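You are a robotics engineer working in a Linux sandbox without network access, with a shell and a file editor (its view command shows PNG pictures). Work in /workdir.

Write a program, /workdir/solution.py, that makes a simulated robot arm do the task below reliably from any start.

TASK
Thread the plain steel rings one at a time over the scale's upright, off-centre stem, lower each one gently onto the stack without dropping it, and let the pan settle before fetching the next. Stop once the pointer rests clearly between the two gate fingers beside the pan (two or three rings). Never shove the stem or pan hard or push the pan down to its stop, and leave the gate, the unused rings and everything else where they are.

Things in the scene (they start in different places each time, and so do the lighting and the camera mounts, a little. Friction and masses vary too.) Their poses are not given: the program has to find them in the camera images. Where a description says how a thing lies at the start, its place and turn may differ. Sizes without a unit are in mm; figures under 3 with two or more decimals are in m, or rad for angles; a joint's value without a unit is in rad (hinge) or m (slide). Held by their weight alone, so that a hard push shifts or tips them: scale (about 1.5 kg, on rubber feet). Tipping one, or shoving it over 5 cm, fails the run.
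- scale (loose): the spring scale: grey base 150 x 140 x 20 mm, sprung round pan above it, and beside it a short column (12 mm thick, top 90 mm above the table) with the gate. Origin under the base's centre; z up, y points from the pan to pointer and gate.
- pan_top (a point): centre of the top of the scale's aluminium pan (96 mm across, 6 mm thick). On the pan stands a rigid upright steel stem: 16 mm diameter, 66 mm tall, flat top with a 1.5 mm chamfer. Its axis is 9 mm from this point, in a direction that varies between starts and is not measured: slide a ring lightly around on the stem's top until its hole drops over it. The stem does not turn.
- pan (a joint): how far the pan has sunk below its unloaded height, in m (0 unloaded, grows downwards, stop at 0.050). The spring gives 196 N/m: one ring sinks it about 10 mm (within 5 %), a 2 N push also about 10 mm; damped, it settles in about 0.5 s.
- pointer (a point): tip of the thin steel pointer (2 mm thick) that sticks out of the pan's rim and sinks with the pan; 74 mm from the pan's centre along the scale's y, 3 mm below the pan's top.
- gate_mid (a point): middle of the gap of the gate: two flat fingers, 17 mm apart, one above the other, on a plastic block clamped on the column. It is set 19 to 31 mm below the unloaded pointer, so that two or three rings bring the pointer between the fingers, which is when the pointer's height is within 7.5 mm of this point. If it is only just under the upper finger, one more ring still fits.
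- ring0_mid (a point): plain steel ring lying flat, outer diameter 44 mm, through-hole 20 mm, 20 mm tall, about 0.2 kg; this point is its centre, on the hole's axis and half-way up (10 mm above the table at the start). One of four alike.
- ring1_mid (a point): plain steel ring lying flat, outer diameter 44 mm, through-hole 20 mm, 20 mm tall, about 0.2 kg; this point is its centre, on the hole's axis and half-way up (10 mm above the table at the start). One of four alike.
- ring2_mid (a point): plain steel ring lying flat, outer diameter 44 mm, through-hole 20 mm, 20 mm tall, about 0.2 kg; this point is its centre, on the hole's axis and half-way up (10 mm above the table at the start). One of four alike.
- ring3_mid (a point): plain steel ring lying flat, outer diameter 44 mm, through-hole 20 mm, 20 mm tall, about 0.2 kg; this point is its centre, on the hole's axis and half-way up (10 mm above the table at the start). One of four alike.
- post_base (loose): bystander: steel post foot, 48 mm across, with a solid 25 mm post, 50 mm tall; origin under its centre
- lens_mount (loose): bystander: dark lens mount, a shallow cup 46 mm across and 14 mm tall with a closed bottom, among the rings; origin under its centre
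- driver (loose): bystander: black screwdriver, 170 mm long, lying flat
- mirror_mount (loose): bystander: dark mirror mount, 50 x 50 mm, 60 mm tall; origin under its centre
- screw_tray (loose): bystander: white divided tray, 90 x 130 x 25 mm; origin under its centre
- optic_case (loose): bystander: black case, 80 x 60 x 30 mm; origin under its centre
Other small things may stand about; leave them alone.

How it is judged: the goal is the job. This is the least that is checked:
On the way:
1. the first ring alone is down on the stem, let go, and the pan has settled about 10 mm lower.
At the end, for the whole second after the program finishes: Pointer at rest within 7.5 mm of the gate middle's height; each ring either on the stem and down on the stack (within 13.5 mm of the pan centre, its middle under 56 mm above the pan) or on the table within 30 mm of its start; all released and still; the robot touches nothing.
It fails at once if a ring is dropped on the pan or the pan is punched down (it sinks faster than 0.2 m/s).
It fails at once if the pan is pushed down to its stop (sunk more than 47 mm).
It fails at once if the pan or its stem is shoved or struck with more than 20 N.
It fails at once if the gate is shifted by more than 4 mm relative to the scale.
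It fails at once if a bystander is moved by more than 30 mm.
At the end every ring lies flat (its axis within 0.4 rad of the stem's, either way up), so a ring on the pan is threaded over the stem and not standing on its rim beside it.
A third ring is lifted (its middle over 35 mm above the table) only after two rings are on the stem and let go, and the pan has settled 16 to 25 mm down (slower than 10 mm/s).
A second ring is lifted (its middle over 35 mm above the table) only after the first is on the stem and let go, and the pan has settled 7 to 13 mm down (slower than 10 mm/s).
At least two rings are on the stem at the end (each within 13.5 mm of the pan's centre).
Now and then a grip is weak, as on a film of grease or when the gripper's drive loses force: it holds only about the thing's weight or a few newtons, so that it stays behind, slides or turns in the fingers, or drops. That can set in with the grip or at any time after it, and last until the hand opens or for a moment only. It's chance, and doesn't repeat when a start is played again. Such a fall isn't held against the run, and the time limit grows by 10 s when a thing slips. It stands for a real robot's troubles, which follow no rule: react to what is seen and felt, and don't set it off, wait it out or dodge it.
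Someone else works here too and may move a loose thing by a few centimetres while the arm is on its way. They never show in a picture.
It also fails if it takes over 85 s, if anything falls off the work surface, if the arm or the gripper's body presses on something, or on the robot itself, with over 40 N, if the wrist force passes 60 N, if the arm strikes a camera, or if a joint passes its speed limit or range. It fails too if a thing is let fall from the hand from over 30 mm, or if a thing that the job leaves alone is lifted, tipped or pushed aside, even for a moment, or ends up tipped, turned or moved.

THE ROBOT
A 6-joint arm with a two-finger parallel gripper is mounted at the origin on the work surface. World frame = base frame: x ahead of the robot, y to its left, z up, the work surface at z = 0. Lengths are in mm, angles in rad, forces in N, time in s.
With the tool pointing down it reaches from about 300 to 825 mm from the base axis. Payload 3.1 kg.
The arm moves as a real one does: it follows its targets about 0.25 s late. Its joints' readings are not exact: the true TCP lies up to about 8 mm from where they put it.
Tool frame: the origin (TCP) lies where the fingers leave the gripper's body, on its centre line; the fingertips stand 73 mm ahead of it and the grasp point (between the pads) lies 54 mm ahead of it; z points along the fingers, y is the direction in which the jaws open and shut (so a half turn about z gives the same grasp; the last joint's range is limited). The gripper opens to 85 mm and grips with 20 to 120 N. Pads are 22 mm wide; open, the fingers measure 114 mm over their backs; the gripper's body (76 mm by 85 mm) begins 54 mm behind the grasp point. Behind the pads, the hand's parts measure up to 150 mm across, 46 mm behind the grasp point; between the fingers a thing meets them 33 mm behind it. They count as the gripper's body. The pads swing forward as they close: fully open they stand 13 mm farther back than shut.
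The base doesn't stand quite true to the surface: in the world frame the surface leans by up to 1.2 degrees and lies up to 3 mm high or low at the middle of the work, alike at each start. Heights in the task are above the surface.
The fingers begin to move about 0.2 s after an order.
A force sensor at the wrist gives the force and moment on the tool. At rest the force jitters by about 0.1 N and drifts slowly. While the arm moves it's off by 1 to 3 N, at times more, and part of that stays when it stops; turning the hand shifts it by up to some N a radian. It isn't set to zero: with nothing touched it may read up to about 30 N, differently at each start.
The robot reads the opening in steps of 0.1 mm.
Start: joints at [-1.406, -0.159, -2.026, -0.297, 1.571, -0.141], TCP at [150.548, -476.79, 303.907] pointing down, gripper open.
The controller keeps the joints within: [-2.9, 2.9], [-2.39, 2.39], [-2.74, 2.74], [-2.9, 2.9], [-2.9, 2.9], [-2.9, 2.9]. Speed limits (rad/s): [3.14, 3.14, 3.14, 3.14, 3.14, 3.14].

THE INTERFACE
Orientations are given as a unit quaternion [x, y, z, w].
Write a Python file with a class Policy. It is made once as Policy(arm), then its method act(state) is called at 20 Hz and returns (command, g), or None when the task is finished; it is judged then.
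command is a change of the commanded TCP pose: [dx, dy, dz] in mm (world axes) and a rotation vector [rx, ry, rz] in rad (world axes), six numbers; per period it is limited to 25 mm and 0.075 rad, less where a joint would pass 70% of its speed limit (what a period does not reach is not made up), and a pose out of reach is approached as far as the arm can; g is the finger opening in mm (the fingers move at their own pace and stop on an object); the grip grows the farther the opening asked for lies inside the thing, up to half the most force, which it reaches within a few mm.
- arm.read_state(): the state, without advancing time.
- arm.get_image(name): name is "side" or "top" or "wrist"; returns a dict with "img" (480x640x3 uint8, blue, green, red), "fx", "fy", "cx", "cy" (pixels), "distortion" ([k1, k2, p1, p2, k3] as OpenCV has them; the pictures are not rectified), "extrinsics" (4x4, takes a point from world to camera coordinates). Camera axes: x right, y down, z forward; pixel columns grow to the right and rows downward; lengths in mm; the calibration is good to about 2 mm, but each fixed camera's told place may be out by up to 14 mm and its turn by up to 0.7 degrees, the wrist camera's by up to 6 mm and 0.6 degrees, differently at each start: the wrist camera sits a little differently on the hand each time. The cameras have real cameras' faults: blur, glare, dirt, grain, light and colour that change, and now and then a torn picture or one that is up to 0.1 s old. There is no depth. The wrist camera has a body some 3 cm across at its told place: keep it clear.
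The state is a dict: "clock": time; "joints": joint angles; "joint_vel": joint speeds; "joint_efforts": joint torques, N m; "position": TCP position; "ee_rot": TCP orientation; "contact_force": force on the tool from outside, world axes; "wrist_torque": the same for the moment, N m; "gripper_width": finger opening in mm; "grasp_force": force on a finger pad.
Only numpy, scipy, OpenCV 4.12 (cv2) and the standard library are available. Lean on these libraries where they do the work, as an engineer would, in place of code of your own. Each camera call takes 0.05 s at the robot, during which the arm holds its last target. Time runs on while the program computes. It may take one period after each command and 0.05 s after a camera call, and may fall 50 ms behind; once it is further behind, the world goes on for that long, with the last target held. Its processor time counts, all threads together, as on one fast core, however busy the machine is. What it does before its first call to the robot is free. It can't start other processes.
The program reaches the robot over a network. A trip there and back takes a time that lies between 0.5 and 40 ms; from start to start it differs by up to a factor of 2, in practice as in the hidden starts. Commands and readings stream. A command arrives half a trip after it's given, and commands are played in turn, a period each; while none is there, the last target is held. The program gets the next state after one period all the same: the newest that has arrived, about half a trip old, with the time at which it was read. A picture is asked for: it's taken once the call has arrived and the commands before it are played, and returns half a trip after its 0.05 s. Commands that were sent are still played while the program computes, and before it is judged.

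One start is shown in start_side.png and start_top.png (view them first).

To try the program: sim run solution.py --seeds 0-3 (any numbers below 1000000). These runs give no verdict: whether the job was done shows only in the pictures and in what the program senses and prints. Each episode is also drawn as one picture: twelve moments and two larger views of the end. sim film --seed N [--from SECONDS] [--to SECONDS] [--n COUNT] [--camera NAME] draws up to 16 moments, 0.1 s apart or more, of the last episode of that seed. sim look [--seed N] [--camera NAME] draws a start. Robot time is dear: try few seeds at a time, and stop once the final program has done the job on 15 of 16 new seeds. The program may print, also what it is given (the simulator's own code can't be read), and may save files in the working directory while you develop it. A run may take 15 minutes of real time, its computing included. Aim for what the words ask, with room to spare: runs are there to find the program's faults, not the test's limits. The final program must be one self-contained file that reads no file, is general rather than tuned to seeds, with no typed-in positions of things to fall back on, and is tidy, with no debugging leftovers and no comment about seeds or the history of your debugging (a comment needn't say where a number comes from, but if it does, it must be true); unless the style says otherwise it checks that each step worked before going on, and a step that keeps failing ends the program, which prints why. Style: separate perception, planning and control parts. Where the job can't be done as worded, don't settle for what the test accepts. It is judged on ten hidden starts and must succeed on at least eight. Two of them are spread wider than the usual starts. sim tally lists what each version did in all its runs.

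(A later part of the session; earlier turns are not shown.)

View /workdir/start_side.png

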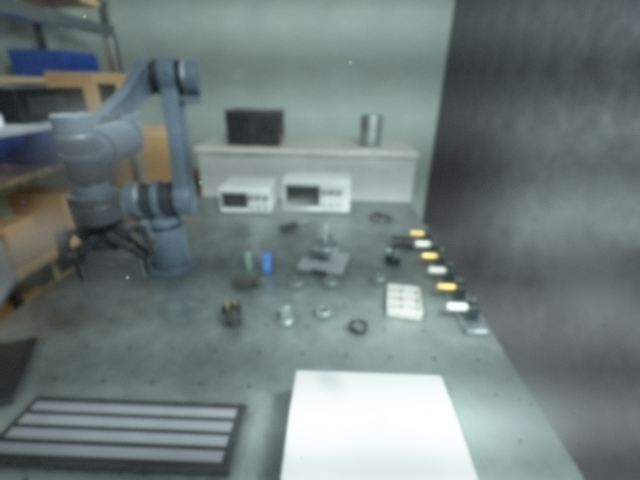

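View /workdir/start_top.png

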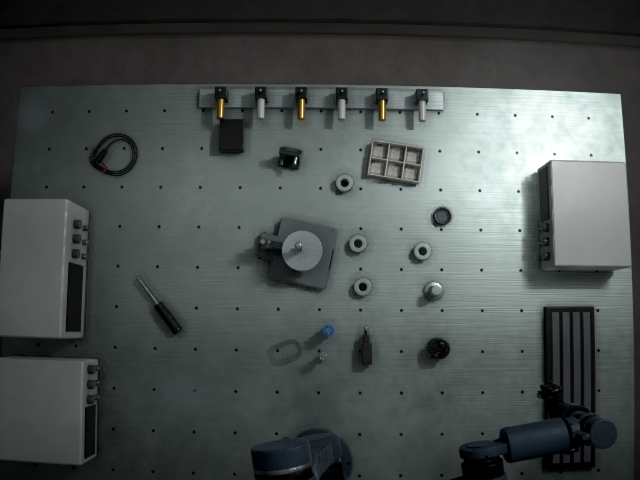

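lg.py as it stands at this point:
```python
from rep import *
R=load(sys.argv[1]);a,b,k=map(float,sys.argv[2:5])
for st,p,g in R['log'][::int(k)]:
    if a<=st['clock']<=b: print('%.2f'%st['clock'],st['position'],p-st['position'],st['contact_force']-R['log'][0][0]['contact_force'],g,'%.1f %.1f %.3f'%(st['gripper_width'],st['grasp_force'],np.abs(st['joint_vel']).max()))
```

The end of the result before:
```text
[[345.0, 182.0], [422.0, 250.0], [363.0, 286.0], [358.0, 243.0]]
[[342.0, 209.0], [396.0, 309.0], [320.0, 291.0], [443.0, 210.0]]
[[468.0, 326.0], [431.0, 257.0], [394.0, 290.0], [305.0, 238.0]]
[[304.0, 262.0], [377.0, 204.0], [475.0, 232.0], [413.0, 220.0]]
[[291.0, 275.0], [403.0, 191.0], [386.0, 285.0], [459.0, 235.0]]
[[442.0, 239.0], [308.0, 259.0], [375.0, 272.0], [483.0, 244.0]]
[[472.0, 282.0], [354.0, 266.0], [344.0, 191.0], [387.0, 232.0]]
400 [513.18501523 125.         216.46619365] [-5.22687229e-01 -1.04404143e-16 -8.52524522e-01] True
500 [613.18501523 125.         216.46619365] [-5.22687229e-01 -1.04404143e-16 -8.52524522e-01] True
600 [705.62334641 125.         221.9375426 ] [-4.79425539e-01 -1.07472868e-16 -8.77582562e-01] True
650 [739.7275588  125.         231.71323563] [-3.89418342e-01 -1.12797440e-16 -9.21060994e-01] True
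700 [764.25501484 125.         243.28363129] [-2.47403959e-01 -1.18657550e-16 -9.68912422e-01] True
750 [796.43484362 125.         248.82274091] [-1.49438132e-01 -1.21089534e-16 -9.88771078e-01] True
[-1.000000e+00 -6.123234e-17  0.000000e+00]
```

```bash
cd /workdir; sim run dbg.py --seeds 0 | tee o.txt; python3 rep.py $(grep -o 'r[0-9]\{5\}' o.txt|head -1) triangulate_ring,locate_held_ring,track_pan,read_pointer,top_ring_is_seated
```

View /workdir/m.png

```text
seed 0: ran (42.76 s, 0.07 s of it while the program computed)
  peaks (forces smoothed over 0.04 s; joint_speed as a share of its limit): {'wrist_N': 5.61, 'joint_speed': 0.52}
  printed:
    REC r16871
    Done: 2 rings, pointer -0.4 mm from the gate's middle.
seed 0 drawn, picture: /workdir/pics/film_4_0.png
1 run
r16871
  0.0 #1 rings_from_above [[448.0, -382.0, 20.0], [492.0, -96.0, 20.0], [676.0, -76.0, 20.0], [574.0, -178.0, 20.0]] []
  3.7 #2 wrist_camera_shift [-2.53, -3.29, 1.92] [[0.79, 0.9]]
  3.8 #3 locate_scale pan [457.65 278.46  72.14] yaw -0.46 lean [0. 0.] stem [0. 0.] 0.00 sink 5.9 [[1.0]]
  3.9 #4 locate_scale pan [457.64 278.44  72.1 ] yaw -0.46 lean [0. 0.] stem [0. 0.] 0.00 sink 5.9 [[1.0]]
  6.0 #4 survey_stem pan [457.77 278.4   71.65] yaw -0.48 lean [0.43 0.96] stem [6.36 5.8 ] 8.61 sink 0.0 [[0.92], [0.85, 0.84]]
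  6.2 #4 read_pointer 19.6 [[1.0, 0.94]]
  8.9 #6 locate_ring [484.14, -91.91, 13.65] [[0.97]]
 10.2 #7 locate_ring [485.58, -91.85, 13.65] [[0.83]]
 11.4 #8 locate_ring [485.21, -92.66, 13.65] [[0.89]]
 11.5 #8 triangulate_ring [485.19, -92.18, 14.5] [[0.79, 0.88]]
 15.8 #9 locate_scale pan [458.2  278.07  71.  ] yaw -0.48 lean [0.43 0.96] stem [6.36 5.8 ] 8.61 sink 0.6 [[0.99]]
 15.9 #10 locate_held_ring held [-1.52  0.13 57.1 ] exp [-0.2   0.21 57.11] fits [array([-1.32, -0.08, -0.01, -0.  ]), array([-1.67,  0.13,  9.24,  0.32])] [[0.54], [0.4]]
 17.1 #11 track_pan [458.19, 277.56, 72.11] [[0.68]]
 18.4 #12 track_pan [458.33, 277.45, 72.48] [[0.62]]
 23.1 #13 locate_scale pan [457.6  278.25  61.  ] yaw -0.48 lean [0.43 0.96] stem [6.36 5.8 ] 8.61 sink 10.7 [[1.0]]
 23.3 #14 locate_scale pan [457.61 278.25  60.98] yaw -0.48 lean [0.43 0.96] stem [6.36 5.8 ] 8.61 sink 10.7 [[1.0]]
Traceback (most recent call last):
numpy._core._exceptions._UFuncOutputCastingError: Cannot cast ufunc 'multiply' output from dtype('float64') to dtype('bool') with casting rule 'same_kind'

During handling of the above exception, another exception occurred:

Traceback (most recent call last):
  File "/workdir/rep.py", line 34, in <module>
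    print(f'{t:5.1f} #{v.id} {n}',show(r,a),[np.round(f[2][1],2).tolist() for f in fits])
                                  ~~~~^^^^^
  File "/workdir/rep.py", line 26, in show
    return str(np.round(r,2).tolist() if r is not None else r)
               ~~~~~~~~^^^^^
numpy._core._exceptions._UFuncOutputCastingError: Cannot cast ufunc 'multiply' output from dtype('float64') to dtype('bool') with casting rule 'same_kind'
```

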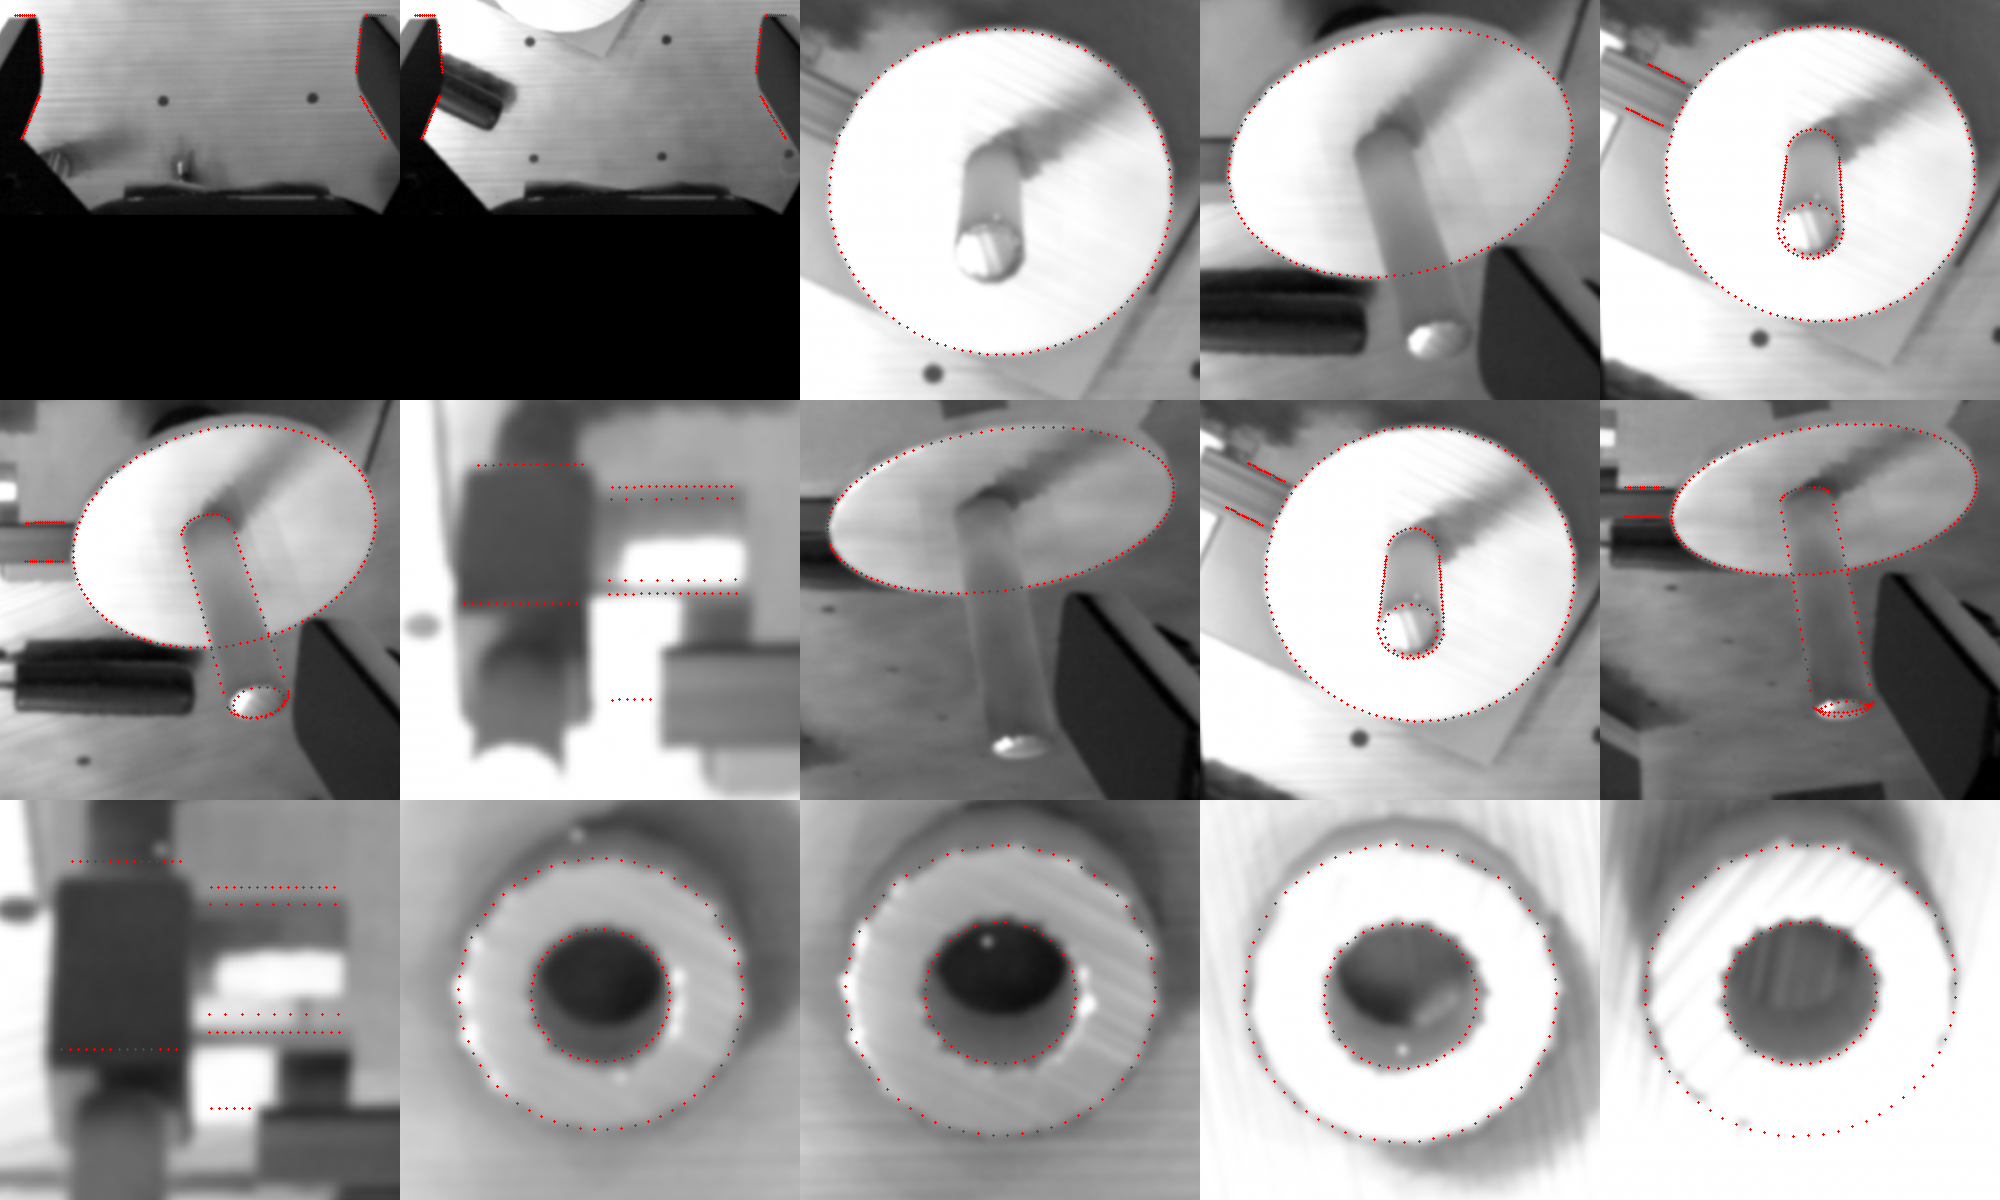

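```bash
cd /workdir; sed -i 's/np.round(r,2).tolist() if/np.round(np.array(r,float),2).tolist() if/' rep.py; python3 rep.py r16871 triangulate_ring,locate_held_ring,track_pan,read_pointer,top_ring_is_seated | tail -17; python3 lg.py r16871 12 14.5 2;echo; python3 lg.py r16871 16.8 22 2
```

View /workdir/m.png

View /workdir/pics/film_4_0.png

```text
 23.1 #13 locate_scale pan [457.6  278.25  61.  ] yaw -0.48 lean [0.43 0.96] stem [6.36 5.8 ] 8.61 sink 10.7 [[1.0]]
 23.3 #14 locate_scale pan [457.61 278.25  60.98] yaw -0.48 lean [0.43 0.96] stem [6.36 5.8 ] 8.61 sink 10.7 [[1.0]]
 23.4 #14 top_ring_is_seated 1.0 [[0.95]]
 25.2 #15 locate_ring [670.25, -67.97, 13.65] [[0.95]]
 26.5 #16 locate_ring [669.83, -69.73, 13.65] [[0.8]]
 27.7 #17 locate_ring [670.21, -69.21, 13.65] [[0.85]]
 27.9 #17 triangulate_ring [669.73, -69.46, 12.69] [[0.83, 0.82]]
 32.1 #18 locate_scale pan [458.08 277.98  60.77] yaw -0.48 lean [0.43 0.96] stem [6.36 5.8 ] 8.61 sink 10.9 [[1.0]]
 32.3 #19 locate_held_ring held [-1.03  0.23 57.08] exp [-1.09  0.3  57.1 ] fits [array([ 0.06, -0.07, -0.02, -0.  ]), array([-13.64,   0.78,  12.86,   0.22])] [[0.45], [0.42]]
 33.5 #20 track_pan [458.11, 277.51, 61.73] [[0.68]]
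 34.8 #21 track_pan [458.13, 277.51, 62.17] [[0.66]]
 38.8 #22 locate_scale pan [457.42 278.31  51.36] yaw -0.48 lean [0.43 0.96] stem [6.36 5.8 ] 8.61 sink 20.3 [[1.0]]
 38.9 #23 locate_scale pan [457.42 278.29  51.31] yaw -0.48 lean [0.43 0.96] stem [6.36 5.8 ] 8.61 sink 20.3 [[1.0]]
 39.0 #23 top_ring_is_seated 1.0 [[0.95]]
 39.0 #24 locate_scale pan [457.43 278.3   51.3 ] yaw -0.48 lean [0.43 0.96] stem [6.36 5.8 ] 8.61 sink 20.4 [[1.0]]
 39.1 #25 locate_scale pan [457.43 278.33  51.29] yaw -0.48 lean [0.43 0.96] stem [6.36 5.8 ] 8.61 sink 20.4 [[1.0]]
 41.3 #25 read_pointer -0.16 [[0.93, 0.8]]
12.02 [484.51 -92.28 116.56] [  0.21   0.11 -23.76] [-0.93 -2.47 -0.42] 62.0 62.0 0.0 0.236
12.12 [484.53 -92.35 108.94] [  0.36   0.18 -24.09] [-0.63 -2.24  0.45] 62.0 62.0 0.0 0.274
12.22 [484.63 -92.32 100.8 ] [  0.4    0.14 -22.64] [-0.77 -2.42  0.63] 62.0 62.0 0.0 0.287
12.32 [484.74 -92.3   92.75] [  0.39   0.12 -19.41] [-0.63 -1.57 -0.26] 62.0 62.0 0.0 0.276
12.42 [484.84 -92.28  85.42] [  0.35   0.1  -14.6 ] [-1.74 -0.76 -0.01] 62.0 62.0 0.0 0.240
12.52 [484.9  -92.26  79.4 ] [ 0.29  0.08 -8.9 ] [-1.06 -0.92 -0.22] 62.0 62.0 0.0 0.187
12.62 [484.95 -92.24  75.18] [ 0.24  0.06 -4.68] [-1.12 -1.53  0.37] 62.0 62.0 0.0 0.118
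12.72 [485.02 -92.24  72.87] [ 0.17  0.06 -2.36] [-1.14 -2.05 -0.18] 62.0 62.0 0.0 0.064
12.82 [485.07 -92.23  71.73] [ 0.12  0.05 -1.23] [-0.97 -1.89 -0.13] 62.0 62.0 0.0 0.031
12.92 [485.1  -92.23  71.2 ] [ 0.09  0.05 -0.7 ] [-0.88 -1.94 -0.02] 37.0 62.0 0.0 0.015
13.02 [485.1  -92.23  70.94] [ 0.09  0.05 -0.44] [-0.66 -1.99  0.1 ] 37.0 62.0 0.0 0.007
13.12 [485.11 -92.24  70.81] [ 0.08  0.06 -0.31] [-0.79 -1.85  0.12] 37.0 57.3 0.0 0.003
13.22 [485.23 -92.21  70.87] [-0.04  0.04 -0.36] [-8.3   2.33  9.58] 37.0 42.7 5.8 0.077
13.32 [485.53 -92.29  71.28] [-0.34  0.12 -0.78] [-1.35 -1.93  4.16] 37.0 41.2 66.5 0.013
13.42 [485.51 -92.3   71.3 ] [-0.32  0.12 -0.79] [-0.98 -1.81  3.45] 37.0 41.2 66.4 0.004
13.52 [485.52 -92.3   71.3 ] [-0.33  0.12  0.68] [-1.16 -1.66  3.91] 37.0 41.2 66.4 0.001
13.62 [485.51 -92.3   71.29] [-0.32  0.12 12.22] [-1.08 -1.78  3.77] 37.0 41.2 66.4 0.001
13.72 [485.31 -92.3   71.28] [-0.12  0.12 33.66] [ 0.57 -1.81  3.12] 37.0 41.2 66.4 0.146
13.82 [483.02 -92.07  74.13] [ 2.17 -0.11 59.07] [-2.33 -2.45 -4.11] 37.0 41.2 65.8 0.365
13.92 [482.26 -92.57  86.87] [ 2.79  1.11 77.42] [-1.76 -2.92 -3.01] 37.0 41.2 65.8 0.635
14.02 [480.76 -92.89 105.05] [ 2.41 10.92 88.75] [-2.85 -1.79 -2.3 ] 37.0 41.2 65.7 0.856
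14.12 [481.64 -93.4  130.68] [-2.42 31.38 86.82] [-0.47 -1.8  -1.44] 37.0 41.2 65.7 0.975
14.22 [481.18 -90.61 158.26] [-7.72 57.7  73.79] [ 0.44 -2.37 -2.29] 37.0 41.2 65.7 0.967
14.32 [479.55 -78.3  184.14] [-13.3   81.8   51.51] [-1.46 -2.42 -0.78] 37.0 41.2 65.7 0.976
14.42 [476.07 -57.5  204.67] [-18.02 102.37  30.98] [-0.18 -3.2  -1.72] 37.0 41.2 65.7 1.203

16.83 [466.72 280.1  222.22] [ 2.04  0.35 -3.57] [-1.01 -0.81 -2.1 ] 37.0 41.2 65.7 0.092
16.93 [468.   280.85 220.87] [ 0.76 -0.4  -2.22] [-0.85 -1.45 -2.1 ] 37.0 41.2 65.7 0.043
17.03 [468.58 281.2  220.23] [ 0.18 -0.74 -1.57] [-1.43 -1.25 -1.58] 37.0 41.2 65.7 0.020
17.13 [468.84 281.35 219.89] [0. 0. 0.] [-1.35 -1.01 -1.6 ] 37.0 41.2 65.7 0.009
17.29 [469.04 281.31 219.63] [-0.2   0.04  0.26] [-1.43 -1.29 -1.92] 37.0 41.2 65.7 0.006
17.39 [469.08 281.3  219.55] [-0.25  0.02 -0.27] [-1.26 -1.22 -1.91] 37.0 41.2 65.7 0.003
17.49 [469.12 281.3  219.49] [-0.32 -0.08 -1.95] [-1.36 -1.16 -2.05] 37.0 41.2 65.7 0.006
17.59 [469.29 281.34 219.35] [-0.55 -0.27 -4.38] [-1.43 -0.95 -2.13] 37.0 41.2 65.7 0.020
17.69 [469.72 281.49 219.02] [-1.05 -0.59 -6.99] [-1.78 -1.03 -2.07] 37.0 41.2 65.7 0.041
17.79 [470.44 281.75 218.42] [-1.82 -1.   -9.2 ] [-1.48 -1.27 -1.81] 37.0 41.2 65.7 0.061
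17.89 [471.09 281.94 217.28] [ -2.52  -1.31 -10.27] [-0.91 -0.33 -1.33] 37.0 41.2 65.7 0.074
17.99 [470.21 281.5  213.32] [-1.67 -0.94 -7.51] [-1.82 -0.66 -2.34] 37.0 41.2 65.7 0.069
18.09 [469.6  281.17 210.1 ] [-1.06 -0.62 -4.45] [-1.72 -1.22 -1.76] 37.0 41.2 65.7 0.061
18.19 [469.2  280.95 207.83] [-0.66 -0.4  -2.18] [-1.73 -1.7  -2.34] 37.0 41.2 65.7 0.040
18.29 [468.99 280.84 206.56] [-0.45 -0.29 -0.9 ] [-1.09 -1.18 -1.9 ] 37.0 41.2 65.7 0.022
18.39 [468.88 280.77 205.93] [-0.34 -0.22 -0.28] [-1.25 -1.1  -1.7 ] 37.0 41.2 65.7 0.011
18.55 [468.77 280.72 205.47] [-0.24 -0.16 -0.11] [-1.3  -1.07 -1.74] 37.0 41.2 65.7 0.003
18.65 [468.74 280.7  205.34] [-0.22 -0.14 -0.85] [-1.28 -1.   -2.05] 37.0 41.2 65.7 0.004
18.75 [468.73 280.69 205.11] [-0.24 -0.12 -2.04] [-1.27 -1.18 -1.74] 37.0 41.2 65.7 0.012
18.85 [468.71 280.69 204.55] [-0.25 -0.1  -3.45] [-1.4  -0.84 -1.92] 37.0 41.2 65.7 0.024
18.95 [468.7  280.68 203.54] [-0.27 -0.08 -4.91] [-1.15 -0.81 -2.05] 37.0 41.2 65.7 0.039
19.05 [468.68 280.67 202.05] [-0.31 -0.05 -6.35] [-1.34 -1.32 -1.77] 37.0 41.2 65.7 0.055
19.15 [468.65 280.67 200.05] [-0.34 -0.02 -7.7 ] [-1.54 -1.46 -1.65] 37.0 41.2 65.7 0.070
19.25 [468.63 280.65 197.57] [-0.38  0.03 -8.92] [-2.13 -1.06 -1.75] 37.0 41.2 65.7 0.084
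19.35 [468.6  280.65 194.66] [-0.41  0.06 -9.99] [-1.34 -1.41 -2.63] 37.0 41.2 65.7 0.098
19.45 [468.58 280.63 191.36] [ -0.46   0.1  -10.9 ] [-1.76 -0.6  -1.78] 37.0 41.2 65.7 0.110
19.55 [468.55 280.62 187.7 ] [ -0.5    0.15 -11.61] [-1.26 -1.24 -2.34] 37.0 41.2 65.7 0.120
19.65 [468.51 280.6  183.76] [ -0.54   0.2  -12.1 ] [-1.29 -0.56 -1.78] 37.0 41.2 65.7 0.128
19.75 [468.48 280.59 179.62] [ -0.58   0.25 -12.39] [-1.83 -1.31 -1.72] 37.0 41.2 65.7 0.134
19.85 [468.44 280.57 175.33] [ -0.62   0.3  -12.47] [-1.74 -1.52 -2.5 ] 37.0 41.2 65.7 0.138
19.95 [468.4  280.56 170.98] [ -0.65   0.34 -12.32] [-1.46 -1.75 -1.69] 37.0 41.2 65.7 0.139
20.05 [468.36 280.53 166.61] [ -0.67   0.39 -11.95] [-1.52 -1.57 -2.56] 37.0 41.2 65.7 0.138
20.15 [468.31 280.52 162.34] [ -0.69   0.44 -11.37] [-1.14 -1.74 -1.52] 37.0 41.2 65.7 0.134
20.25 [468.27 280.49 158.2 ] [ -0.7    0.49 -10.58] [-1.51 -1.16 -2.02] 37.0 41.2 65.7 0.128
20.35 [468.23 280.48 154.3 ] [-0.71  0.53 -9.61] [-1.58 -1.08 -2.05] 37.0 41.2 65.7 0.120
20.45 [468.19 280.46 150.69] [-0.72  0.57 -8.47] [-1.6  -0.72 -2.  ] 37.0 41.2 65.7 0.110
20.55 [468.19 280.46 147.51] [-0.75  0.58 -7.25] [-1.48 -1.25 -1.63] 37.0 41.2 65.8 0.100
20.65 [468.22 280.47 144.77] [-0.8   0.57 -5.94] [-1.24 -1.36 -1.22] 37.0 41.2 65.8 0.084
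20.75 [468.21 280.47 142.42] [-0.81  0.58 -4.47] [-1.96 -1.18 -0.99] 37.0 41.2 65.8 0.070
20.85 [468.16 280.55 140.56] [-0.76  0.51 -2.9 ] [-1.18 -1.52  0.13] 37.0 41.2 65.8 0.054
20.95 [468.08 280.66 139.22] [-0.68  0.4  -1.55] [-1.36 -1.41  0.01] 37.0 41.2 65.8 0.035
21.05 [467.98 280.74 138.33] [-0.58  0.31 -0.67] [-1.2  -1.22  0.13] 37.0 41.2 65.9 0.019
21.15 [467.93 280.76 137.85] [-0.53  0.29 -0.18] [-0.85 -1.04  0.23] 62.0 41.2 65.9 0.010
21.25 [467.89 280.77 137.59] [-0.49  0.28  0.08] [-0.8  -1.1   0.29] 62.0 41.2 65.9 0.005
21.35 [467.86 280.77 137.44] [-0.46  0.28  0.22] [-1.   -1.04  0.35] 62.0 41.2 65.9 0.002
21.45 [467.75 280.74 137.24] [-0.35  0.31  0.43] [-1.19 -0.99  0.19] 62.0 53.3 0.0 0.002
21.55 [467.75 280.74 137.22] [-0.35  0.32  8.64] [-1.49 -0.8   0.17] 62.0 62.0 0.0 0.001
21.65 [467.69 280.87 137.21] [-0.29  0.19 29.38] [-1.27 -0.67  0.11] 62.0 62.0 0.0 0.005
21.75 [466.28 280.13 138.06] [ 1.12  0.93 52.11] [-1.07 -0.05 -1.03] 62.0 62.0 0.0 0.289
21.85 [464.84 279.52 147.58] [ 2.56  1.54 57.98] [ 0.05 -1.27  0.57] 62.0 62.0 0.0 0.472
21.95 [465.8  279.95 165.16] [ 1.6   1.1  44.66] [-0.72 -0.2   0.64] 85.0 62.0 0.0 0.536
```

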